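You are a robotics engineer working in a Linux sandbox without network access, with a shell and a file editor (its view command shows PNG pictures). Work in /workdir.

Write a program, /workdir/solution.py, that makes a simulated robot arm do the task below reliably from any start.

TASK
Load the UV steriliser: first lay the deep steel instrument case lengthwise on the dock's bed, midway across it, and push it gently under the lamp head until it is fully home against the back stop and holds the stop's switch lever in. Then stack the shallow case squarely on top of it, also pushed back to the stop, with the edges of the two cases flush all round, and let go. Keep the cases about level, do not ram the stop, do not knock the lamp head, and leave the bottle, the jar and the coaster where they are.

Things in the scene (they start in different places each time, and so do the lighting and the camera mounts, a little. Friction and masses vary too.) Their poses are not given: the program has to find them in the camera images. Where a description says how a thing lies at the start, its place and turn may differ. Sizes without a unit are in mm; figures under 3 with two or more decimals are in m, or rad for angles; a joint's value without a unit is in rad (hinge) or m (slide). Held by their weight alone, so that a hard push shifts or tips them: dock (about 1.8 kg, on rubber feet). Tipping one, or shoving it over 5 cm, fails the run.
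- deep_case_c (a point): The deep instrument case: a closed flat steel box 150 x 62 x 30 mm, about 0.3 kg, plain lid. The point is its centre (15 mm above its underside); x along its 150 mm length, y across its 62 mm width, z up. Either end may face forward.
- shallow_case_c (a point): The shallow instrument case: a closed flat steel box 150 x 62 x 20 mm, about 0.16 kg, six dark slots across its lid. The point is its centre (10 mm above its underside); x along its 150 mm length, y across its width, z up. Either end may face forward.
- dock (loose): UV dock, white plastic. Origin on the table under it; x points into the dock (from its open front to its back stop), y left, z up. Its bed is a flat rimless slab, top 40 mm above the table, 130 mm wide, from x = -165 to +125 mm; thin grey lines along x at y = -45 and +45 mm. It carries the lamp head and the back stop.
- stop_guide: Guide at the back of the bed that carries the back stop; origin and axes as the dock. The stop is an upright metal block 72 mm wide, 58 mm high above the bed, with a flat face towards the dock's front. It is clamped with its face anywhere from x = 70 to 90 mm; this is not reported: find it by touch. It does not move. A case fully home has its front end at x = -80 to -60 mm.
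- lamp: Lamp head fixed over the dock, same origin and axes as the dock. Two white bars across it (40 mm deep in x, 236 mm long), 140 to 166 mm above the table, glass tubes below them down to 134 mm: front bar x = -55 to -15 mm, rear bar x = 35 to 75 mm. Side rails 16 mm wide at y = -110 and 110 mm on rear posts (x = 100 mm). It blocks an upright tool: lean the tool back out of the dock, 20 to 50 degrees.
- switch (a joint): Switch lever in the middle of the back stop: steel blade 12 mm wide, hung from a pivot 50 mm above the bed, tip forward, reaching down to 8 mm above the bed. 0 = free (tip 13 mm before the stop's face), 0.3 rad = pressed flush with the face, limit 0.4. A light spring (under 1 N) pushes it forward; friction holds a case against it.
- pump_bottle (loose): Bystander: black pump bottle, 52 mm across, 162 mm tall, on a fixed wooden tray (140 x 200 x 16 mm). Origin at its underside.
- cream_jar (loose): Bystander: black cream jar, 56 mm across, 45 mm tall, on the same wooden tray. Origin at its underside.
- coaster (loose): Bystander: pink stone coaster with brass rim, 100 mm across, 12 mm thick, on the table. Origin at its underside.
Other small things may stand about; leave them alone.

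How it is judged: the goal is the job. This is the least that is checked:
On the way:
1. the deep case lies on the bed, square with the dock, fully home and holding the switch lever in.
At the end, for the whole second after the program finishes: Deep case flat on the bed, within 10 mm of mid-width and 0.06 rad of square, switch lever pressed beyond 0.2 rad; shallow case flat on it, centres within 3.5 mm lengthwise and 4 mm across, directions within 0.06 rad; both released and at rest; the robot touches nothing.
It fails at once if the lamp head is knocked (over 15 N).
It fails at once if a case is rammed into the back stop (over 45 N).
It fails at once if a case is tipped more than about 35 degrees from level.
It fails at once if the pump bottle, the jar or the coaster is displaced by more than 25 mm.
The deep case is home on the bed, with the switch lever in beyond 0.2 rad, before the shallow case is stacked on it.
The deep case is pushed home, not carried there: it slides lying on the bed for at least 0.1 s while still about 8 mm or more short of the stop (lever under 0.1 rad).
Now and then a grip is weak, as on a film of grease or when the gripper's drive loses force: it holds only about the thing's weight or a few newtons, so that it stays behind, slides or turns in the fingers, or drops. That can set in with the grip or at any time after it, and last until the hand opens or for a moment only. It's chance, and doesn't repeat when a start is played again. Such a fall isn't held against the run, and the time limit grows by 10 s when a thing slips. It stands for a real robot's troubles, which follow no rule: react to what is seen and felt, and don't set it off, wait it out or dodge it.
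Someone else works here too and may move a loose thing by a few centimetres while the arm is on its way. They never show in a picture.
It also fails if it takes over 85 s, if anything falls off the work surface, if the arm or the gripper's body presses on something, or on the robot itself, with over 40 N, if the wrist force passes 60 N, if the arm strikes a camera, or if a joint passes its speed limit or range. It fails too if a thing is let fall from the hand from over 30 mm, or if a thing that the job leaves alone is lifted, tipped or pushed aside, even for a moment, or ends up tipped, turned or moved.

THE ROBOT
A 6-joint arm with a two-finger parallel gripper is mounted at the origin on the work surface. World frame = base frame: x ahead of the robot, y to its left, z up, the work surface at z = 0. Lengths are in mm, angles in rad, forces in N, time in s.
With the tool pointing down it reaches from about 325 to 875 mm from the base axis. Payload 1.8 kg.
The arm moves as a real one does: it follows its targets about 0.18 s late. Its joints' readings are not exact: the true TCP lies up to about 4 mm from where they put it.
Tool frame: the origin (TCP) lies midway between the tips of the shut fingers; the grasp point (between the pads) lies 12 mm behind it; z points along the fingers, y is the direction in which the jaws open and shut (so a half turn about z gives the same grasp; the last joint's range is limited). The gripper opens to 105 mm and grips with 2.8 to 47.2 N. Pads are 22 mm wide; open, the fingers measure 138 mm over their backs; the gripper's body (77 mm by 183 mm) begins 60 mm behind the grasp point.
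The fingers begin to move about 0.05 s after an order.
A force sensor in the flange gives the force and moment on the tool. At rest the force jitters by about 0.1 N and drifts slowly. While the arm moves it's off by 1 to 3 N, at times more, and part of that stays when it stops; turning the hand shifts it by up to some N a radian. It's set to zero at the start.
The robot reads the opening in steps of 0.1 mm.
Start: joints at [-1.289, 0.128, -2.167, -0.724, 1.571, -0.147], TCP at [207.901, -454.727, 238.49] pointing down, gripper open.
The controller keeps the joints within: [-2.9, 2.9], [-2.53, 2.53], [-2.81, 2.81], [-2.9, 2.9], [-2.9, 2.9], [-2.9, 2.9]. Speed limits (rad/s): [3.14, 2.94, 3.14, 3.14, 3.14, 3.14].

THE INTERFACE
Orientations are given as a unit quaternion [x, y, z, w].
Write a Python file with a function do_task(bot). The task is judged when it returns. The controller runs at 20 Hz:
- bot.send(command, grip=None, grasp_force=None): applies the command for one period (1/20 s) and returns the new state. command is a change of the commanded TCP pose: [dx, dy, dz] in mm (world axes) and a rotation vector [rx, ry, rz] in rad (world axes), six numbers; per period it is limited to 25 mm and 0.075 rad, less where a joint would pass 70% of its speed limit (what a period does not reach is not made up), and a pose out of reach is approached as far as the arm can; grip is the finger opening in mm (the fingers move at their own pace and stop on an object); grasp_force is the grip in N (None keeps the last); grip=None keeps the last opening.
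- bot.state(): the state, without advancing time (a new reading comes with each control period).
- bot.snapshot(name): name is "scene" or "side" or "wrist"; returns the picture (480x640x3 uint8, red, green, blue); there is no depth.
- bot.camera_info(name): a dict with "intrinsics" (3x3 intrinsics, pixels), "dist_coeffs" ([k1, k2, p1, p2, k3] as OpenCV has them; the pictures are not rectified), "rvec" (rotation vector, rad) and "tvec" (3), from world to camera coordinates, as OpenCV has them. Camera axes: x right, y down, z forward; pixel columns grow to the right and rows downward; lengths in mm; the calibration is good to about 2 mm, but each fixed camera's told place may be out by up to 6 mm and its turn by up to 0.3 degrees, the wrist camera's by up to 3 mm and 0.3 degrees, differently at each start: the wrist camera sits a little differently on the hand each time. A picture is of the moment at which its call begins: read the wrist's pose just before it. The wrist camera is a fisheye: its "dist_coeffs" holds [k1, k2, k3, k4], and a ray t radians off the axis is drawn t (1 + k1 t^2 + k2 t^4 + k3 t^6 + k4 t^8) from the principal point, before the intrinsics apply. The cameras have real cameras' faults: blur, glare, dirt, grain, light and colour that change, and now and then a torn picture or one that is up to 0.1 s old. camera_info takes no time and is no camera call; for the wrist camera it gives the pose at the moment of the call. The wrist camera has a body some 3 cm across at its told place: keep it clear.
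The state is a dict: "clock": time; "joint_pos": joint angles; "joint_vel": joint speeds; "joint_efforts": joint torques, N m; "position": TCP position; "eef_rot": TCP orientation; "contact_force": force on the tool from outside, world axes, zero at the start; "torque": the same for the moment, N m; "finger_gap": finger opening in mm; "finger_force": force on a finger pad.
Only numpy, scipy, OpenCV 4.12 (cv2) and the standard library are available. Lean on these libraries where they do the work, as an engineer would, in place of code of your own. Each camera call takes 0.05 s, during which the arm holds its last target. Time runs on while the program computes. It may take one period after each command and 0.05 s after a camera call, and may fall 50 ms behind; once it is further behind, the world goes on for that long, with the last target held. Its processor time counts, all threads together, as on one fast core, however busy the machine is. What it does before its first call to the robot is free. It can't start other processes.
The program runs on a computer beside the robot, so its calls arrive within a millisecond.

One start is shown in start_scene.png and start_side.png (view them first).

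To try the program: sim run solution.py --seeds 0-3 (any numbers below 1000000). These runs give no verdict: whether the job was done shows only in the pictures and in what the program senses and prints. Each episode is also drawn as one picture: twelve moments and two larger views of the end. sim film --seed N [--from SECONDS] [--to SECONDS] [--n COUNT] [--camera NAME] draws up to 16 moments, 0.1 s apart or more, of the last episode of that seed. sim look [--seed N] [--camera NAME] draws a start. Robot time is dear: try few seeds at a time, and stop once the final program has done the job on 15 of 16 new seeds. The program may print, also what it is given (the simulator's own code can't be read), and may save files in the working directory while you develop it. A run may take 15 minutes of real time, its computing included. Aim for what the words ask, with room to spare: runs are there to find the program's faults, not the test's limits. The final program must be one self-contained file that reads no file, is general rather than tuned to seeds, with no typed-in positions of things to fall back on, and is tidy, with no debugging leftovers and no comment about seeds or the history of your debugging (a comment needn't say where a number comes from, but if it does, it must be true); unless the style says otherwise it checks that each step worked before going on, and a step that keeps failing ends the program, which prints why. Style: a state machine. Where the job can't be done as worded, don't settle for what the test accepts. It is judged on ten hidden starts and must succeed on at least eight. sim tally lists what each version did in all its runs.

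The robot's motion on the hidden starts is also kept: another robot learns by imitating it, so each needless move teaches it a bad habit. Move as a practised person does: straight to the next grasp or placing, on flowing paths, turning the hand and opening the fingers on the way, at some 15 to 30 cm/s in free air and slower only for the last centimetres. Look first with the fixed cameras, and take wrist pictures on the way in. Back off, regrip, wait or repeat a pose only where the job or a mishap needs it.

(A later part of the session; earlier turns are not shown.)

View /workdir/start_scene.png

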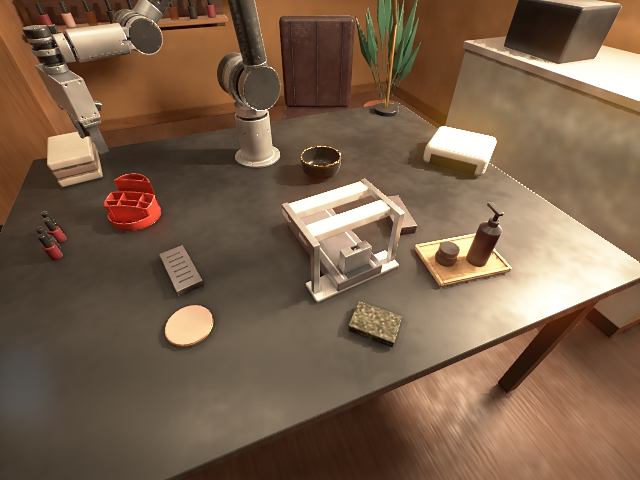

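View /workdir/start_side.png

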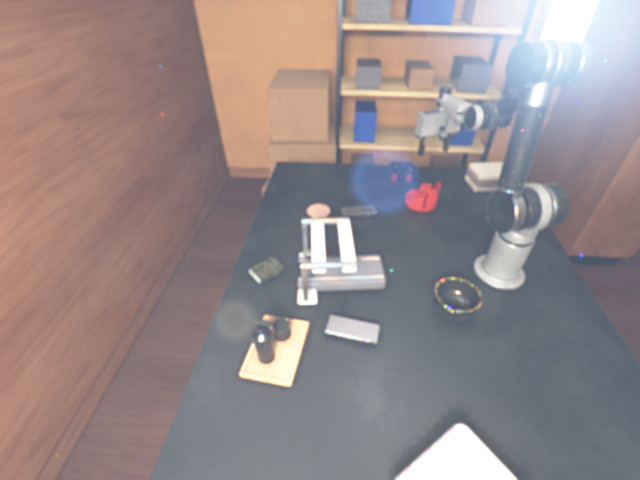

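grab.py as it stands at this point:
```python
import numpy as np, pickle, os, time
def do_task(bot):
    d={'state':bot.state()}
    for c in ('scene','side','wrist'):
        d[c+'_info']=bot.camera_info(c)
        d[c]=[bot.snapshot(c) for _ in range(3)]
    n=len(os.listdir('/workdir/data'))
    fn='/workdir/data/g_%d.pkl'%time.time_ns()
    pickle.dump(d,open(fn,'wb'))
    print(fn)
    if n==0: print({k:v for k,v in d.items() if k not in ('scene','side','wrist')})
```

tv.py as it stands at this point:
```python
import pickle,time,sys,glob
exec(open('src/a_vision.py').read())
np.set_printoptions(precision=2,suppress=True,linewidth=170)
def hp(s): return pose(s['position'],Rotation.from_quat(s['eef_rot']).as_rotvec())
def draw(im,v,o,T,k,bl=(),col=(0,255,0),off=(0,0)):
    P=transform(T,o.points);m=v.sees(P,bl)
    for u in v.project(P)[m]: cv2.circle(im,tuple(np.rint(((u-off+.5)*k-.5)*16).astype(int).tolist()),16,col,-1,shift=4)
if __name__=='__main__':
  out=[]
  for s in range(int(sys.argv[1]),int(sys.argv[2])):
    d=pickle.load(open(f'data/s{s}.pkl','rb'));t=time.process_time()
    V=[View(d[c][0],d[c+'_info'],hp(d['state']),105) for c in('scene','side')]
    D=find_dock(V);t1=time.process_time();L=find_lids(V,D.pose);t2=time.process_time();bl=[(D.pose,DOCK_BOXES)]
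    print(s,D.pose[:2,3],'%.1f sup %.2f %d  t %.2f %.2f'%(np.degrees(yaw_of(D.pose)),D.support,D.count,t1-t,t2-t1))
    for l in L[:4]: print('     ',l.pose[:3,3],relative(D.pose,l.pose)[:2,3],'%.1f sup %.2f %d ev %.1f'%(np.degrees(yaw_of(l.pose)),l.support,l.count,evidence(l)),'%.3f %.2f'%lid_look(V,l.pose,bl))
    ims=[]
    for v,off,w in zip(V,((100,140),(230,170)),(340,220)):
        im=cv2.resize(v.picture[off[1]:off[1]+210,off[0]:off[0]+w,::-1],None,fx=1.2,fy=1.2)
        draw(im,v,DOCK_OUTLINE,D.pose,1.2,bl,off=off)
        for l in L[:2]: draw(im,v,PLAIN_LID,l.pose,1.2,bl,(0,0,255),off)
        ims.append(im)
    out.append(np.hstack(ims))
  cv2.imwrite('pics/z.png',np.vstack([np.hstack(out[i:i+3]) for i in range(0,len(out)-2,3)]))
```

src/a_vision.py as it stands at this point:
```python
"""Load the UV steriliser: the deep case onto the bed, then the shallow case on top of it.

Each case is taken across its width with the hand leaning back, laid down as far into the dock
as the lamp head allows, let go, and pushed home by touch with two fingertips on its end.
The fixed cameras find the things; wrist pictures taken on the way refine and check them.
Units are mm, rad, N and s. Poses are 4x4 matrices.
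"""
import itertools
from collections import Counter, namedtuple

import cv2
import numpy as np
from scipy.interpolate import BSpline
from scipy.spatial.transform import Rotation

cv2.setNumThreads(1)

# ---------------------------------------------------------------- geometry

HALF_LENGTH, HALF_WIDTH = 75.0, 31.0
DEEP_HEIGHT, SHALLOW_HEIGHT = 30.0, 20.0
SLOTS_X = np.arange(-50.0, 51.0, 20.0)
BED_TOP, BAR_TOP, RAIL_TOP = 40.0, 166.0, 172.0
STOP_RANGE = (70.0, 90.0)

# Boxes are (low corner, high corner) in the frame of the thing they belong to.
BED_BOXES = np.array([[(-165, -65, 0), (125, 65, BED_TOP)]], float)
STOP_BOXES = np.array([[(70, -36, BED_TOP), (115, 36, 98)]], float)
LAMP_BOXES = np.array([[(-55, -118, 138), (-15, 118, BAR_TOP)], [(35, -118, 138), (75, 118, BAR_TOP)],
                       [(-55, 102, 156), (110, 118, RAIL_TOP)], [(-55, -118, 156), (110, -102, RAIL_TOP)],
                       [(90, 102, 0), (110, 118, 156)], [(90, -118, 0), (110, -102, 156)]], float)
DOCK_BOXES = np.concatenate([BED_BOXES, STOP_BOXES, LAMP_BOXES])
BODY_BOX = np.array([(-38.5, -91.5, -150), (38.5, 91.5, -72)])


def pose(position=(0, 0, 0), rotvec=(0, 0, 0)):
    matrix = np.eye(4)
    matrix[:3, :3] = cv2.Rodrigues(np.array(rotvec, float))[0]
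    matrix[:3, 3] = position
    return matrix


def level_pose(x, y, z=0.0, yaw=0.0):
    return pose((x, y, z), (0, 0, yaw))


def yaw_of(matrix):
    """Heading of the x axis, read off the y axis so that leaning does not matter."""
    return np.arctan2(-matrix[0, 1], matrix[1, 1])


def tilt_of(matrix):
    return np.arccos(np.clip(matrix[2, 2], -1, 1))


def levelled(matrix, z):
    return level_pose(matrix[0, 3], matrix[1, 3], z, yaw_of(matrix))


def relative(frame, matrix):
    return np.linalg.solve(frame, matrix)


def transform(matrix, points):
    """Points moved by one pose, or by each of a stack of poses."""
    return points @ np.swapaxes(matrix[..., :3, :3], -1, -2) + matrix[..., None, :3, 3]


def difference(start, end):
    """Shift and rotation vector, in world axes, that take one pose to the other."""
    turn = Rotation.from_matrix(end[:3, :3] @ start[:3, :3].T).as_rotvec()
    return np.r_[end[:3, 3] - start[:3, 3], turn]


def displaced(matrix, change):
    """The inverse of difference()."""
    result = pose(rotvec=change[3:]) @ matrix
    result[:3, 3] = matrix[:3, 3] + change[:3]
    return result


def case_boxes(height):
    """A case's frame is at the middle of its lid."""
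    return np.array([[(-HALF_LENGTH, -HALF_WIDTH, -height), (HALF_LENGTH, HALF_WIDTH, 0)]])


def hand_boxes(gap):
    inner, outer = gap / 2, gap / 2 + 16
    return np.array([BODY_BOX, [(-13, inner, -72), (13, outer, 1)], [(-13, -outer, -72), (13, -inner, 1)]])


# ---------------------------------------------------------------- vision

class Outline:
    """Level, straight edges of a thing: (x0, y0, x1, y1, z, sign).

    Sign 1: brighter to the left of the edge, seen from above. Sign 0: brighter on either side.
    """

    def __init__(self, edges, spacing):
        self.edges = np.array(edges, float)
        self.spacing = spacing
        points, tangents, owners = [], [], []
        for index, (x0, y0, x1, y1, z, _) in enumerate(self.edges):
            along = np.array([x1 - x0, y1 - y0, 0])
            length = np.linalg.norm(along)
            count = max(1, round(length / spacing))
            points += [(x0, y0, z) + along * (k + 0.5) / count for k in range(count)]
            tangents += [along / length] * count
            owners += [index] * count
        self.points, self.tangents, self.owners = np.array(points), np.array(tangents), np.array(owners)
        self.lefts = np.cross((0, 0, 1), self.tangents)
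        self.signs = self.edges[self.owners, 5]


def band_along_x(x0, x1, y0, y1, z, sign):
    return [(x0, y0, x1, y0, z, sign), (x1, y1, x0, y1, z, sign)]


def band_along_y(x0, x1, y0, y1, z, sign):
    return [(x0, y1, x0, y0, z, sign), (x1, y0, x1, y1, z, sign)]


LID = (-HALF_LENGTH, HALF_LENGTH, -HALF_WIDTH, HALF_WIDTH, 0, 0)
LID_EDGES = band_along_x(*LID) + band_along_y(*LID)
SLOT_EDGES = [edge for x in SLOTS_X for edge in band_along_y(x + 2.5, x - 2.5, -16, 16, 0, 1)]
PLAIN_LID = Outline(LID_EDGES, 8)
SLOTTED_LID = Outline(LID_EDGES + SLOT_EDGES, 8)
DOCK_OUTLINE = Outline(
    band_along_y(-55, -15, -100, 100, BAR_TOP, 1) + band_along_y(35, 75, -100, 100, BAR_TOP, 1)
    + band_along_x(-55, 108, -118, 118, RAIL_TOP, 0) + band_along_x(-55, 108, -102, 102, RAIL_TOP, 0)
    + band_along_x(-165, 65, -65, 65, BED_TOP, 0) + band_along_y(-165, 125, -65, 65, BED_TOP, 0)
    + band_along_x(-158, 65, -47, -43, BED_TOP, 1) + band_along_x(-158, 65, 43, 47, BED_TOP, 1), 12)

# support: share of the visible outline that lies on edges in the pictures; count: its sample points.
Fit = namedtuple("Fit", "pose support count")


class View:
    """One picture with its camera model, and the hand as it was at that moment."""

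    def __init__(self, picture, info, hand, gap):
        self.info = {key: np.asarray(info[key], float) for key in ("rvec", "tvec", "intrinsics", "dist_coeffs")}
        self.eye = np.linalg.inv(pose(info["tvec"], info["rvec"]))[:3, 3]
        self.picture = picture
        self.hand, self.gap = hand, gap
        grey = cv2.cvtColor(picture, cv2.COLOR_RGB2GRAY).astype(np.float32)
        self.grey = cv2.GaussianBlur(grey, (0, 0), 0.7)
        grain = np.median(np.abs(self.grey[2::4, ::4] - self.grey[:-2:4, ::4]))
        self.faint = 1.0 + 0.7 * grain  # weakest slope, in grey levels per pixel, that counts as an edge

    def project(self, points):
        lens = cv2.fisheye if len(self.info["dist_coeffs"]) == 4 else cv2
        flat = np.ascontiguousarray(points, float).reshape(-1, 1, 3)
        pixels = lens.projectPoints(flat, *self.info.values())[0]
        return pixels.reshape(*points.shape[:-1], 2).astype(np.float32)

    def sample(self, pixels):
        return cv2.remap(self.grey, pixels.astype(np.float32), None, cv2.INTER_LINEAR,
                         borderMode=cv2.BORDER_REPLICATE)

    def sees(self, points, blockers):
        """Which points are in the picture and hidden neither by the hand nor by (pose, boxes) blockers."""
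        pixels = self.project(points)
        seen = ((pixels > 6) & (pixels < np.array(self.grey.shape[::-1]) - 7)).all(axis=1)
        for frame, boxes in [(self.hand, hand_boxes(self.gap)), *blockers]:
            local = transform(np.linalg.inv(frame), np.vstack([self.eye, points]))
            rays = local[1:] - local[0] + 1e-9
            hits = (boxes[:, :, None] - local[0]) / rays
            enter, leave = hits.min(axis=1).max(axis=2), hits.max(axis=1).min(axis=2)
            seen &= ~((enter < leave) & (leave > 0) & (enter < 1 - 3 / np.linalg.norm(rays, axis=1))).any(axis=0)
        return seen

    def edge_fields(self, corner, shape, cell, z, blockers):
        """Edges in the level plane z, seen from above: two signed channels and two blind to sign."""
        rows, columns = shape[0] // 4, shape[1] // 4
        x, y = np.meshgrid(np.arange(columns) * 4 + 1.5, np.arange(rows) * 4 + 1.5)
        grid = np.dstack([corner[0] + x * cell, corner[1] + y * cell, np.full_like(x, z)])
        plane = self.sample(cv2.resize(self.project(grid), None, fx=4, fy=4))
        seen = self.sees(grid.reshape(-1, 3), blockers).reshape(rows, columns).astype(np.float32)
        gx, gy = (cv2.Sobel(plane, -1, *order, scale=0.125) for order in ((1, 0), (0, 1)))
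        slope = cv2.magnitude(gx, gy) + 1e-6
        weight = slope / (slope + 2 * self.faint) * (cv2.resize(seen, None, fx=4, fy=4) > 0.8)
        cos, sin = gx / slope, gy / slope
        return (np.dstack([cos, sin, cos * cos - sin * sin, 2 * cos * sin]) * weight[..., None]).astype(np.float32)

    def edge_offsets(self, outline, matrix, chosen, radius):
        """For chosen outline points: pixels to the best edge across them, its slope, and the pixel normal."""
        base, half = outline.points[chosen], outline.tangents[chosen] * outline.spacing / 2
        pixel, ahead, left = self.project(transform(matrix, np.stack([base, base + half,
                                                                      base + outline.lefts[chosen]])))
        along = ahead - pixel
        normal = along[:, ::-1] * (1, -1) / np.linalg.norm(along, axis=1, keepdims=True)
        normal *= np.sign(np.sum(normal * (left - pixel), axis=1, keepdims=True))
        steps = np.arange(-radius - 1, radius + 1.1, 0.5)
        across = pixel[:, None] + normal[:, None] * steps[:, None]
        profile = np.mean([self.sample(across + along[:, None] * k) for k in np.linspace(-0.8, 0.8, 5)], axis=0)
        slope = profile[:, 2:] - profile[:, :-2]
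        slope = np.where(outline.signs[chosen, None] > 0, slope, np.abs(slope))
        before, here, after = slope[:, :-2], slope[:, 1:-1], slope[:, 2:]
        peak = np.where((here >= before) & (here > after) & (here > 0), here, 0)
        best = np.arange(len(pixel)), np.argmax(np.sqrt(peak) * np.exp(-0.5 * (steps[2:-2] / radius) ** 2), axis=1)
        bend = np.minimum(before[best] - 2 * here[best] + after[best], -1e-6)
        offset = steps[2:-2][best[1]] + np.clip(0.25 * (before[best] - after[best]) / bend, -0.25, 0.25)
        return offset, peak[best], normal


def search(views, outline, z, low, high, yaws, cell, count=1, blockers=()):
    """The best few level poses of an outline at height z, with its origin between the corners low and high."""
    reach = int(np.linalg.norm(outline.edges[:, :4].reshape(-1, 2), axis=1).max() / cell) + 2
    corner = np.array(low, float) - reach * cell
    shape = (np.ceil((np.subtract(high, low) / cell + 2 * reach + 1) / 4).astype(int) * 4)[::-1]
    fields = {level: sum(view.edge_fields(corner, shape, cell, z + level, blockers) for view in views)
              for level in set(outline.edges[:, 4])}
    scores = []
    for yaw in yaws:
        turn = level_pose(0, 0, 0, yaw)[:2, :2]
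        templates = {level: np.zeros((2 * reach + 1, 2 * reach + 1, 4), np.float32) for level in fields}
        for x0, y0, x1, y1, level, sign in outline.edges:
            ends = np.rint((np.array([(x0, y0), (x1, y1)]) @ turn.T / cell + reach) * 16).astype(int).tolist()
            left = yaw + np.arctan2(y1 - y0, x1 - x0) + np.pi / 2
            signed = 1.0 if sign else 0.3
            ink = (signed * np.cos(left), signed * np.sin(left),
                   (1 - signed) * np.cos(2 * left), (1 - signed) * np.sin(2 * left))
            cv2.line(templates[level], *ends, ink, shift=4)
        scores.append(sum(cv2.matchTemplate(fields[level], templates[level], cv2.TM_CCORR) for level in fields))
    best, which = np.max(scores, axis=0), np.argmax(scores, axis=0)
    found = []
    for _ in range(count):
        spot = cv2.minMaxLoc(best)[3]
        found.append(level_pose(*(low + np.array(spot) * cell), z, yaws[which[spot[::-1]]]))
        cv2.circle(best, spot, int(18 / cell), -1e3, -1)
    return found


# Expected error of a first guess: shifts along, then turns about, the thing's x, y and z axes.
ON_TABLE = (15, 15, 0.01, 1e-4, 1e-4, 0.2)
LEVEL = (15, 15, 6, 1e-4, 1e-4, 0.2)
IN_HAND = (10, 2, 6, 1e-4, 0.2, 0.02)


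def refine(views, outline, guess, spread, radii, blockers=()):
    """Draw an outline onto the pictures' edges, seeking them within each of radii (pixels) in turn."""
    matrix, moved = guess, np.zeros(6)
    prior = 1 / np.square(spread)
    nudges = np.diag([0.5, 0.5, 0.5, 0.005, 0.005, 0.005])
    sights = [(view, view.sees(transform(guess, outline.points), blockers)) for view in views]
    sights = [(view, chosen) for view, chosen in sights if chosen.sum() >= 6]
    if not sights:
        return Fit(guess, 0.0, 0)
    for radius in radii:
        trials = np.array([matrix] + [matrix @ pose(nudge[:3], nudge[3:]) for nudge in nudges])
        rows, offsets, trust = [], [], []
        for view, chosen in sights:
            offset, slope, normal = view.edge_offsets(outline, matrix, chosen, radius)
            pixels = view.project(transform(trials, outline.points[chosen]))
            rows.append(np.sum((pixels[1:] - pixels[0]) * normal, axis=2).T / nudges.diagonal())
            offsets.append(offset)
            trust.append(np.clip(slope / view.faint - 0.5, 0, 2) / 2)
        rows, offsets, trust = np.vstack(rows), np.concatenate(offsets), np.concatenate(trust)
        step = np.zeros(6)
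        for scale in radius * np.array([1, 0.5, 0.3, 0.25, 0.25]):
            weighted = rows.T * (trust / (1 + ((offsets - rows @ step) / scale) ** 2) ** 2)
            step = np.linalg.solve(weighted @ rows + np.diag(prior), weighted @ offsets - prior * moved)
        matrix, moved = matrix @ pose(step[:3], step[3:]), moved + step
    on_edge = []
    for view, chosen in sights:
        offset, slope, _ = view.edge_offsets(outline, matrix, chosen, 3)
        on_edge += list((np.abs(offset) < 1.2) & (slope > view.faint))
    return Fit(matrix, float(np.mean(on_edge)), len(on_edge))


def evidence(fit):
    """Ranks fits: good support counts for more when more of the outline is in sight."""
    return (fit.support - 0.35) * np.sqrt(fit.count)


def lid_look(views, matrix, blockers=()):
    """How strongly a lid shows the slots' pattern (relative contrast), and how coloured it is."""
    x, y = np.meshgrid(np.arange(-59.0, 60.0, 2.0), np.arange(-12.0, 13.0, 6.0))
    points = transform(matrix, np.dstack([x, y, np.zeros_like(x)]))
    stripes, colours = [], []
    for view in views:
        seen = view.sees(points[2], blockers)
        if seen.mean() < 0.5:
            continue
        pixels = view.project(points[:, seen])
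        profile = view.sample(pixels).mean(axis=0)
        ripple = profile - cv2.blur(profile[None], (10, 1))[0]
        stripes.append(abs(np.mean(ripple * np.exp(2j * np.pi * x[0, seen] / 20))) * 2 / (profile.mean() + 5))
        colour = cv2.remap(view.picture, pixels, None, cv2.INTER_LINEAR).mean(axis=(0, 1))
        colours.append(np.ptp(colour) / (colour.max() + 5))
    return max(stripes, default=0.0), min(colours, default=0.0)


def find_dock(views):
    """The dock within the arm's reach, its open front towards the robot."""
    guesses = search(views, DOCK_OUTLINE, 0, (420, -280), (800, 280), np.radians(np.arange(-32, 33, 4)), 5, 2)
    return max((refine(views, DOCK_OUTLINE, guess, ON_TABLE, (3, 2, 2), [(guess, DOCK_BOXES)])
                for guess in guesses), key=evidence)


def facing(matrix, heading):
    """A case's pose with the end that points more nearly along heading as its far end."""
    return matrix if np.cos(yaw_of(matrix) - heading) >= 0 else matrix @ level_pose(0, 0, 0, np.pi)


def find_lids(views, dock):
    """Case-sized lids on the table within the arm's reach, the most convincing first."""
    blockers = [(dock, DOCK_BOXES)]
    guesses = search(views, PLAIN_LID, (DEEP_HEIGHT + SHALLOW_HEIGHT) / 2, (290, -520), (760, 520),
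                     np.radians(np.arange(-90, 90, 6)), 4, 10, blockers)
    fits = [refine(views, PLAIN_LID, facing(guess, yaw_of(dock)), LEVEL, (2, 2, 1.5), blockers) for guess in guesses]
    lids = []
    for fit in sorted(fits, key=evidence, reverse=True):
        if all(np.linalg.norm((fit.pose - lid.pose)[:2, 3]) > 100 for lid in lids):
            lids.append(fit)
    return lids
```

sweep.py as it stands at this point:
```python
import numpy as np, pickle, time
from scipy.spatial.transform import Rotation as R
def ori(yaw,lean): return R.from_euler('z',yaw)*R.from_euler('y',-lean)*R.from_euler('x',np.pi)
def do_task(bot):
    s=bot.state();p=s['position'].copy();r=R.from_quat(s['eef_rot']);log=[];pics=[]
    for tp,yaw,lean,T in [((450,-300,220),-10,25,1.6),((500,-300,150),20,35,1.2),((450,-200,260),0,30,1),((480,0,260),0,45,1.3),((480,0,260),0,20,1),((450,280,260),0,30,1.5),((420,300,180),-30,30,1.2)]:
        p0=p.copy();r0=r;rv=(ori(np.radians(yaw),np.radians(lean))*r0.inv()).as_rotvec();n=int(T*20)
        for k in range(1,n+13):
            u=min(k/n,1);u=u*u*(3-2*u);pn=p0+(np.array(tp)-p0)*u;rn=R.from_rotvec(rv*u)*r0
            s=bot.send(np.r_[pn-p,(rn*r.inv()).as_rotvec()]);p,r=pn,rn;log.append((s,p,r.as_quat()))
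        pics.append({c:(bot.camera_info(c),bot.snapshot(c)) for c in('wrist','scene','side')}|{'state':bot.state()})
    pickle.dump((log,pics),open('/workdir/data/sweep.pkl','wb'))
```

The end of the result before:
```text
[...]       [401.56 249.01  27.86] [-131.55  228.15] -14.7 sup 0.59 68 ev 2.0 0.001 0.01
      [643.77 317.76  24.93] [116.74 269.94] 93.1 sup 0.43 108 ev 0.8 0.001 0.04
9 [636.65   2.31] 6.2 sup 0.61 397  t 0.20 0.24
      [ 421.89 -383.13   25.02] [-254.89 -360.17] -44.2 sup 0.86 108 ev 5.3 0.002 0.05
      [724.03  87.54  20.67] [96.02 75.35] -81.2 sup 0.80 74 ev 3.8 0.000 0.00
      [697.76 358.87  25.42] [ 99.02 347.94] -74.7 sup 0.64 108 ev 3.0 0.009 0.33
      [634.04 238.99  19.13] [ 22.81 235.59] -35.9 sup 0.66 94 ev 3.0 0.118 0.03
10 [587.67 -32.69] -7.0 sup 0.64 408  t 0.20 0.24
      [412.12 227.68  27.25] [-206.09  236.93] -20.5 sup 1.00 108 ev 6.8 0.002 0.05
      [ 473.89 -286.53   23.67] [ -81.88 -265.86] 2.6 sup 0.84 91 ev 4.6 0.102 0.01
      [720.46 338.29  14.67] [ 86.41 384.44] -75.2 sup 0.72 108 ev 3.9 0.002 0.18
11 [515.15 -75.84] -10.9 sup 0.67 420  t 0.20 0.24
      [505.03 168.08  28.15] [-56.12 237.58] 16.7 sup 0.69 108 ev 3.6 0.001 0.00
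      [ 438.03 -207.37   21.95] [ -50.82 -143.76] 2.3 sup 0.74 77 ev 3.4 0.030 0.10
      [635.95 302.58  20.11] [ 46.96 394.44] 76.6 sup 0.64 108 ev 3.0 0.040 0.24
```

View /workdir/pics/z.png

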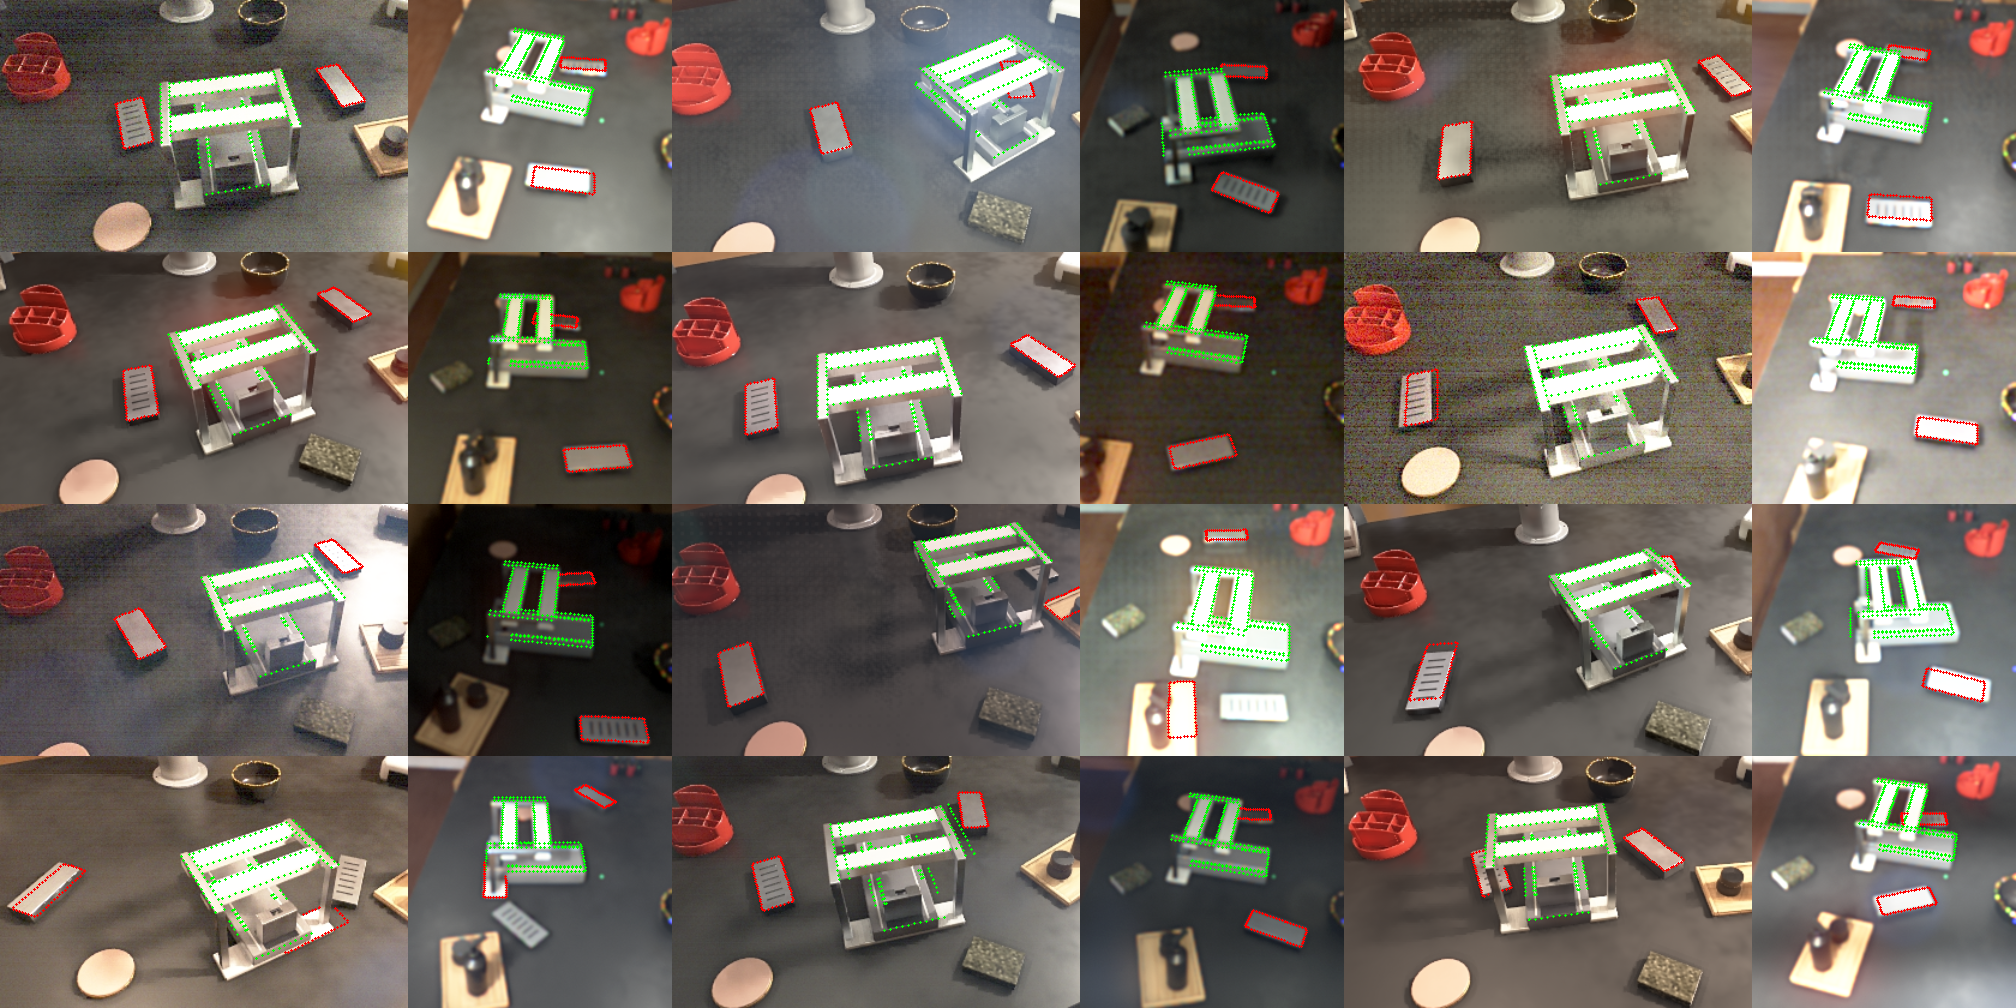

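```bash
cd /workdir; sed -i 's/range(3)/range(1)/' grab.py; sim run grab.py --seeds 12-35 | awk '/^seed .*ran/{s=$2;sub(":","",s)} /data\/g_/{system("mv "$1" data/s"s".pkl")}'; ls data | wc -l
python3 - <<'E'
s=open('src/a_vision.py').read()
i=s.index('def evidence')
s=s[:i]+'''def evidence(fit):
    """Ranks fits: good support counts for more when more of the outline is in sight."""
    return (fit.support - 0.4) * np.sqrt(fit.count)


def refine_apart(views, outline, guess, shifts, blockers):
    """Fit in each fixed camera by itself, as their calibrations differ, and average the results."""
    fits = [max((refine([view], outline, guess @ level_pose(*shift), ON_TABLE, (3, 2), blockers)
                 for shift in shifts), key=evidence) for view in views]
    change = np.average([difference(guess, fit.pose) for fit in fits], axis=0,
                        weights=[max(evidence(fit), 0.1) ** 2 for fit in fits])
    count = sum(fit.count for fit in fits)
    return Fit(displaced(guess, change), sum(fit.support * fit.count for fit in fits) / max(count, 1), count)


def slot_contrast(views, lid, blockers):
    """How strongly a lid's brightness ripples at the pitch of the slots."""
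    x, y = np.meshgrid(np.arange(-55.0, 56.0, 2.0), np.arange(-12.0, 13.0, 4.0))
    points = transform(lid, np.dstack([x, y, np.zeros_like(x)]))
    contrasts = [0.0]
    for view in views:
        seen = view.sees(points.reshape(-1, 3), blockers).reshape(x.shape)
        if seen.mean() > 0.4:
            grey = view.sample(view.project(points))
            level = np.median(grey[seen]) + 10
            ripple = np.clip((grey - cv2.blur(grey, (10, 1))) / level, -0.06, 0.06) * seen
            contrasts.append(2 * abs(np.mean(ripple * np.exp(2j * np.pi * x / np.diff(SLOTS_X)[0]))))
    return max(contrasts)


def facing(matrix, heading):
    """A case's pose with the end that points more nearly along heading as its far end."""
    return matrix if np.cos(yaw_of(matrix) - heading) >= 0 else matrix @ level_pose(0, 0, 0, np.pi)


def overlaps(lid, frame, half_size):
    """Whether a case reaches over the rectangle about a frame's origin."""
    return (np.abs(transform(relative(frame, lid), PLAIN_LID.points)[:, :2]) < half_size).all(axis=1).any()


def find_dock(views):
    """The dock within the arm's reach, its open front towards the robot."""
    guess, = search(views, DOCK_OUTLINE, 0, (420, -280), (800, 280), np.radians(np.arange(-28, 29, 4)), 6)
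    return refine_apart(views, DOCK_OUTLINE, guess, [(0, -13), (0, 0), (0, 13)], [(guess, DOCK_BOXES)])


def find_lids(views, dock):
    """Case-sized lids on the table within the arm's reach, the most convincing first."""
    blockers = [(dock, DOCK_BOXES)]
    half_turn = np.radians(np.arange(-90, 90, 7.5))
    tray, = search(views, TRAY_OUTLINE, 0, (300, -600), (900, 600), half_turn, 9, 1, blockers)
    tray = refine_apart(views, TRAY_OUTLINE, tray, [(0, 0)], blockers)
    taken = [(dock @ level_pose(-20, 0), (140, 60)), (dock @ level_pose(100, 0), (20, 110))]
    if tray.support > 0.45:
        taken.append((tray.pose, (85, 55)))
    guesses = search(views, PLAIN_LID, (DEEP_HEIGHT + SHALLOW_HEIGHT) / 2, (300, -500), (740, 500),
                     half_turn, 5, 20, blockers)
    guesses = [guess for guess in guesses if not any(overlaps(guess, *area) for area in taken)][:8]
    fits = [refine_apart(views, PLAIN_LID, facing(guess, yaw_of(dock)), [(0, 0)], blockers) for guess in guesses]
    lids = []
    for fit in sorted(fits, key=evidence, reverse=True):
        if all(np.linalg.norm((fit.pose - lid.pose)[:2, 3]) > 100 for lid in lids):
            lids.append(fit)
    return lids

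'''
s=s.replace('DOCK_OUTLINE = Outline(','''TRAY_OUTLINE = Outline(band_along_x(-100, 100, -70, 70, 16, 1) + band_along_y(-100, 100, -70, 70, 16, 1), 12)
DOCK_OUTLINE = Outline(''').replace("        self.picture = picture\n","")
open('src/a_vision.py','w').write(s)
t=open('tv.py').read()
t=t.replace("'%.3f %.2f'%lid_look(V,l.pose,bl)","'%.3f'%slot_contrast(V,l.pose,bl)").replace("for v,off,w in zip(V,","for c,v,off,w in zip(('scene','side'),V,").replace("v.picture","d[c][0]").replace("L[:4]","L[:3]")
open('tv.py','w').write(t)
E
OMP_NUM_THREADS=1 python3 tv.py 0 18;OMP_NUM_THREADS=1 python3 tv.py 18 36
cat > cal.py <<'E'
from tv import *
log,pics=pickle.load(open('data/sweep.pkl','rb'))
out=[]
for k in (1,2,3,4,5,6):
    p=pics[k];v=View(p['wrist'][1],p['wrist'][0],hp(p['state']),105);g=level_pose(602,-41,0,.03);t=time.process_time()
    f=refine([v],DOCK_OUTLINE,g,LEVEL,(6,3,2),[(g,DOCK_BOXES)]);print(f.pose[:3,3],np.degrees(yaw_of(f.pose)),f[1:],time.process_time()-t)
    ch=v.sees(transform(f.pose,DOCK_OUTLINE.points),[(f.pose,DOCK_BOXES)]);o,s,n=v.edge_offsets(DOCK_OUTLINE,f.pose,ch,4)
    print(np.array([np.median(o[DOCK_OUTLINE.owners[ch]==e]) if (DOCK_OUTLINE.owners[ch]==e).any() else np.nan for e in range(len(DOCK_OUTLINE.edges))]))
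E
python3 cal.py
```

View /workdir/pics/z.png

```text
37
0 [606.05 -56.22] -11.3 sup 0.74 405  t 0.20 0.24
      [ 456.61 -234.93   25.  ] [-111.48 -204.55] -0.6 sup 0.77 108 ev 3.8 0.069
      [517.91 261.74  25.  ] [-148.79  294.49] -3.3 sup 0.76 108 ev 3.7 0.003
1 [590.95 145.21] 10.0 sup 0.72 433  t 0.19 0.24
      [ 488.91 -171.62   25.  ] [-155.46 -294.32] -2.9 sup 0.99 101 ev 5.9 0.001
      [499.49 309.1   25.  ] [-61.64 177.27] -23.0 sup 0.96 81 ev 5.1 0.070
2 [636.43  21.79] -9.4 sup 0.75 404  t 0.18 0.25
      [ 540.9  -303.87   25.  ] [ -40.94 -336.9 ] -8.9 sup 0.89 98 ev 4.8 0.001
      [538.97 352.1   25.  ] [-150.22  309.9 ] 1.4 sup 0.82 108 ev 4.4 0.054
3 [601.17 -40.4 ] 2.0 sup 0.84 402  t 0.20 0.25
      [ 531.54 -244.13   25.  ] [ -76.55 -201.24] -4.4 sup 0.92 95 ev 5.0 0.069
      [419.09 320.55  25.  ] [-169.63  366.96] 9.9 sup 0.88 108 ev 5.0 0.002
4 [630.89 -73.39] -9.6 sup 0.86 409  t 0.19 0.25
      [582.84 317.89  25.  ] [-112.3   377.88] 16.5 sup 0.94 108 ev 5.6 0.005
      [ 492.72 -323.17   25.  ] [ -94.81 -269.24] -0.7 sup 0.88 99 ev 4.8 0.069
5 [652.57 -25.36] -4.7 sup 0.50 399  t 0.19 0.24
      [ 490.34 -359.4    25.  ] [-134.11 -346.29] -4.9 sup 0.90 108 ev 5.2 0.069
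      [411.75 241.6   25.  ] [-262.03  246.17] -7.6 sup 0.75 108 ev 3.6 0.006
6 [584.55  46.12] -2.7 sup 0.83 397  t 0.18 0.24
      [390.5  349.92  25.  ] [-207.94  294.48] 1.9 sup 0.86 108 ev 4.8 0.069
      [ 475.27 -212.09   25.  ] [ -97.19 -263.  ] 10.2 sup 0.84 93 ev 4.2 0.008
7 [530.43 137.64] -6.6 sup 0.61 408  t 0.18 0.23
      [ 533.49 -375.05   25.  ] [  62.31 -508.91] 4.7 sup 0.85 108 ev 4.7 0.002
      [468.77 342.48  25.  ] [-84.92 196.34] 0.8 sup 0.74 74 ev 3.0 0.022
8 [557.32  36.69] 6.3 sup 0.59 398  t 0.19 0.23
      [ 558.53 -356.01   25.  ] [ -41.93 -390.46] -14.8 sup 0.96 108 ev 5.9 0.073
      [397.68 251.02  25.  ] [-135.14  230.56] -14.8 sup 0.63 70 ev 1.9 0.000
9 [633.04   8.11] 6.6 sup 0.80 386  t 0.18 0.22
      [ 417.06 -387.7    25.  ] [-260.08 -368.33] -44.9 sup 0.99 108 ev 6.1 0.001
      [636.12 240.25  25.  ] [ 29.77 230.24] -40.4 sup 1.00 92 ev 5.8 0.063
10 [585.94 -43.91] -8.0 sup 0.82 398  t 0.18 0.22
      [410.64 229.02  25.  ] [-211.64  245.82] -20.4 sup 0.86 108 ev 4.8 0.002
      [ 475.02 -286.26   25.  ] [ -76.05 -255.45] 2.7 sup 0.83 90 ev 4.1 0.065
11 [514.89 -75.16] -11.0 sup 0.78 418  t 0.17 0.22
      [ 436.78 -203.88   25.  ] [ -52.09 -141.27] 1.3 sup 0.92 78 ev 4.6 0.016
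      [499.66 168.94  25.  ] [-61.57 236.7 ] 16.7 sup 0.77 108 ev 3.8 0.001
12 [595.99 -12.55] -7.6 sup 0.71 408  t 0.18 0.22
      [ 435.24 -307.15   25.  ] [-120.11 -313.38] 9.4 sup 0.98 108 ev 6.0 0.000
      [592.2  351.19  25.  ] [-52.17 359.99] -13.1 sup 0.88 108 ev 5.0 0.061
13 [651.82 107.25] -5.3 sup 0.83 406  t 0.17 0.22
      [414.78 357.53  25.  ] [-259.31  227.12] 21.6 sup 0.94 101 ev 5.4 0.001
      [ 431.24 -195.66   25.  ] [-191.41 -322.13] -5.9 sup 0.82 108 ev 4.4 0.066
14 [588.18 -91.6 ] 8.6 sup 0.71 399  t 0.17 0.22
      [421.1  389.88  25.  ] [-93.38 501.01] 24.8 sup 0.99 108 ev 6.1 0.069
      [ 599.62 -304.93   25.  ] [ -20.51 -212.66] 8.9 sup 0.96 78 ev 5.0 0.006
15 [646.1  -24.23] -10.4 sup 0.77 404  t 0.17 0.23
      [389.25 253.45  25.  ] [-302.76  226.74] -12.5 sup 0.94 108 ev 5.6 0.001
      [ 425.32 -301.32   25.  ] [-167.12 -312.4 ] -8.1 sup 0.82 108 ev 4.4 0.066
16 [622.7  -49.57] -3.3 sup 0.61 401  t 0.17 0.22
      [ 435.86 -204.2    25.  ] [-177.6  -165.15] 0.5 sup 0.96 108 ev 5.9 0.001
      [388.05 246.27  25.  ] [-251.34  281.8 ] -25.1 sup 0.90 108 ev 5.2 0.064
17 [614.21 -16.22] -3.0 sup 0.77 407  t 0.17 0.22
      [528.11 292.27  25.  ] [-101.88  303.64] -30.4 sup 1.00 108 ev 6.2 0.067
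      [ 498.76 -272.14   25.  ] [-102.11 -261.53] 15.6 sup 0.85 95 ev 4.4 0.009
18 [558.91 -46.02] -9.5 sup 0.54 423  t 0.19 0.23
      [ 429.42 -268.05   25.  ] [ -90.9  -240.42] 11.6 sup 0.97 95 ev 5.5 0.004
      [425.29 184.66  25.  ] [-170.    205.35] -1.0 sup 0.77 102 ev 3.8 0.027
19 [542.23 -42.79] -10.1 sup 0.73 412  t 0.18 0.23
      [597.64 296.35  25.  ] [ -4.65 343.61] -21.1 sup 0.94 108 ev 5.7 0.059
      [ 558.97 -265.21   25.  ] [  55.31 -216.08] 6.0 sup 0.96 67 ev 4.5 0.005
20 [560.53  53.31] 0.6 sup 0.87 406  t 0.17 0.22
      [ 536.3  -233.35   25.  ] [ -27.   -286.41] 23.8 sup 0.96 82 ev 5.1 0.005
      [481.23 186.22  25.  ] [-78.01 133.67] -3.0 sup 0.82 78 ev 3.7 0.065
      [ 636.3  -160.25   25.  ] [  73.71 -214.28] 91.5 sup 0.37 84 ev -0.3 0.001
21 [575.58  52.16] -9.6 sup 0.84 419  t 0.17 0.22
      [ 390.32 -377.72   25.  ] [-111.22 -454.69] 20.3 sup 1.00 108 ev 6.2 0.037
      [534.94 261.67  25.  ] [-74.89 199.85] 6.3 sup 0.89 88 ev 4.6 0.002
22 [569.81   5.45] 3.3 sup 0.73 410  t 0.17 0.21
      [ 567.75 -192.47   25.  ] [ -13.34 -197.49] -0.2 sup 0.86 79 ev 4.1 0.013
      [552.95 338.4   25.  ] [  2.17 333.37] -0.6 sup 0.59 108 ev 2.0 0.005
23 [648.5  100.46] -9.0 sup 0.76 419  t 0.17 0.20
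      [519.78 326.4   25.  ] [-162.39  203.1 ] -14.3 sup 0.99 82 ev 5.3 0.069
      [ 486.72 -358.09   25.  ] [ -88.28 -478.17] -8.0 sup 0.82 108 ev 4.4 0.001
24 [565.86 -67.43] 0.4 sup 0.85 399  t 0.17 0.21
      [456.59 373.95  25.  ] [-106.16  442.14] 6.1 sup 0.89 108 ev 5.1 0.000
      [ 456.46 -353.27   25.  ] [-111.4  -285.06] 17.8 sup 0.86 92 ev 4.4 0.069
      [ 634.91 -289.65   25.  ] [  67.49 -222.69] 89.9 sup 0.49 77 ev 0.8 0.003
25 [520.08 -39.87] -3.3 sup 0.67 401  t 0.17 0.22
      [ 488.21 -362.96   25.  ] [ -13.44 -324.38] 0.8 sup 0.99 87 ev 5.5 0.058
      [355.33 231.82  25.  ] [-179.95  261.88] -26.3 sup 0.83 108 ev 4.5 0.000
26 [576.51  -4.25] 5.1 sup 0.55 402  t 0.17 0.22
      [ 515.61 -194.97   25.  ] [ -77.73 -184.5 ] 19.0 sup 0.98 94 ev 5.6 0.007
      [456.05 205.73  25.  ] [-101.18  219.93] -2.4 sup 0.68 82 ev 2.6 0.020
      [ 645.02 -195.7    25.  ] [  51.09 -196.81] 93.1 sup 0.65 86 ev 2.3 0.002
27 [ 585.06 -108.72] -4.0 sup 0.73 408  t 0.17 0.21
      [ 613.09 -361.2    25.  ] [  45.69 -249.89] -24.0 sup 0.96 68 ev 4.6 0.003
      [517.48 198.83  25.  ] [-88.99 302.05] 12.3 sup 0.81 108 ev 4.3 0.040
28 [591.78 146.52] -10.9 sup 0.76 418  t 0.16 0.21
      [ 595.7  -398.23   25.  ] [ 107.08 -534.13] 15.0 sup 0.82 108 ev 4.4 0.068
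      [474.12 434.34  25.  ] [-170.07  260.31] 10.1 sup 0.79 96 ev 3.8 0.000
29 [519.23   4.62] -5.4 sup 0.87 402  t 0.16 0.21
      [573.9  214.84  25.  ] [ 34.64 214.43] -32.7 sup 1.00 108 ev 6.2 0.001
      [ 527.95 -331.23   25.  ] [  40.29 -333.54] 31.3 sup 0.79 78 ev 3.5 0.063
30 [616.03 -21.78] 2.0 sup 0.65 402  t 0.17 0.22
      [ 492.53 -395.51   25.  ] [-136.75 -369.09] 13.1 sup 0.93 104 ev 5.4 0.068
      [480.82 222.13  25.  ] [-126.43  248.58] -20.4 sup 0.80 93 ev 3.8 0.001
31 [598.08 -87.75] -0.6 sup 0.68 397  t 0.18 0.21
      [ 459.47 -259.39   25.  ] [-136.89 -173.02] 29.4 sup 0.94 105 ev 5.6 0.002
      [353.94 358.7   25.  ] [-248.6   443.99] 11.0 sup 0.71 108 ev 3.3 0.035
32 [532.59 114.56] -4.3 sup 0.68 409  t 0.17 0.21
      [ 490.07 -350.46   25.  ] [  -7.25 -466.9 ] 8.9 sup 0.86 108 ev 4.8 0.066
      [560.81 340.68  25.  ] [ 11.04 227.6 ] 28.8 sup 0.85 98 ev 4.4 0.003
33 [540.34 -35.48] -5.8 sup 0.82 403  t 0.17 0.21
      [490.2  365.52  25.  ] [-90.52 393.85] -1.2 sup 0.98 108 ev 6.0 0.000
      [ 559.22 -315.1    25.  ] [  47.11 -276.27] -24.6 sup 0.94 64 ev 4.3 0.067
34 [536.92  50.9 ] 3.4 sup 0.82 392  t 0.16 0.23
      [399.36 345.49  25.  ] [-119.78  302.25] 34.3 sup 1.00 108 ev 6.2 0.058
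      [ 471.7  -287.41   25.  ] [ -85.24 -333.83] -2.3 sup 0.89 94 ev 4.8 0.005
35 [565.02 -45.49] 10.1 sup 0.72 388  t 0.17 0.22
      [ 425.87 -224.9    25.  ] [-168.37 -152.31] 23.8 sup 1.00 100 ev 6.0 0.002
      [460.97 185.19  25.  ] [-62.11 245.32] -4.6 sup 0.74 90 ev 3.3 0.051
[599.78 -42.31  -0.59] 1.8083815366550828 (0.9342105263157895, 228) 0.004706299999999941
[-0.4   0.16  0.21 -0.56 -0.53  2.98 -0.41  0.31  0.53  0.07  0.14 -0.88 -0.08 -0.17  0.23 -0.63]
[599.82 -43.98   1.69] 1.8697423519596978 (0.9788359788359788, 189) 0.0034535900000000064
[-0.02  0.5   0.1  -0.12  0.06  0.36 -0.39 -0.03  0.35  0.16   nan   nan -0.04  0.    0.16 -0.56]
[600.33 -43.59   1.42] 2.029985938591024 (0.9855072463768116, 138) 0.0028660100000000854
[-0.07  0.27  0.11 -0.39  0.29  0.24  0.05 -0.54   nan  0.11   nan   nan -0.44  0.43  0.03  0.18]
[601.63 -43.19   2.31] 1.9878033326792377 (1.0, 195) 0.0032732199999999656
[ 0.06  0.43  0.05 -0.12  0.31  0.32 -0.03 -0.6   0.06 -0.01   nan   nan -0.29  0.37  0.08 -0.04]
[602.27 -41.67   1.13] 2.15101513316164 (0.970873786407767, 206) 0.003441860000000019
[ 0.11  0.36  0.11 -0.05  0.24 -0.16 -0.03 -0.08 -0.16 -0.2   0.09 -0.11 -1.01  0.25 -0.73  0.21]
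[601.85 -40.9    0.4 ] 1.9502721906588596 (0.9535864978902954, 237) 0.0038786600000000337
[-0.1   0.07 -0.07 -0.31  0.83 -0.37 -1.35 -0.17 -0.17 -0.23  0.01 -0.25 -1.1   0.09 -1.02  0.34]
```

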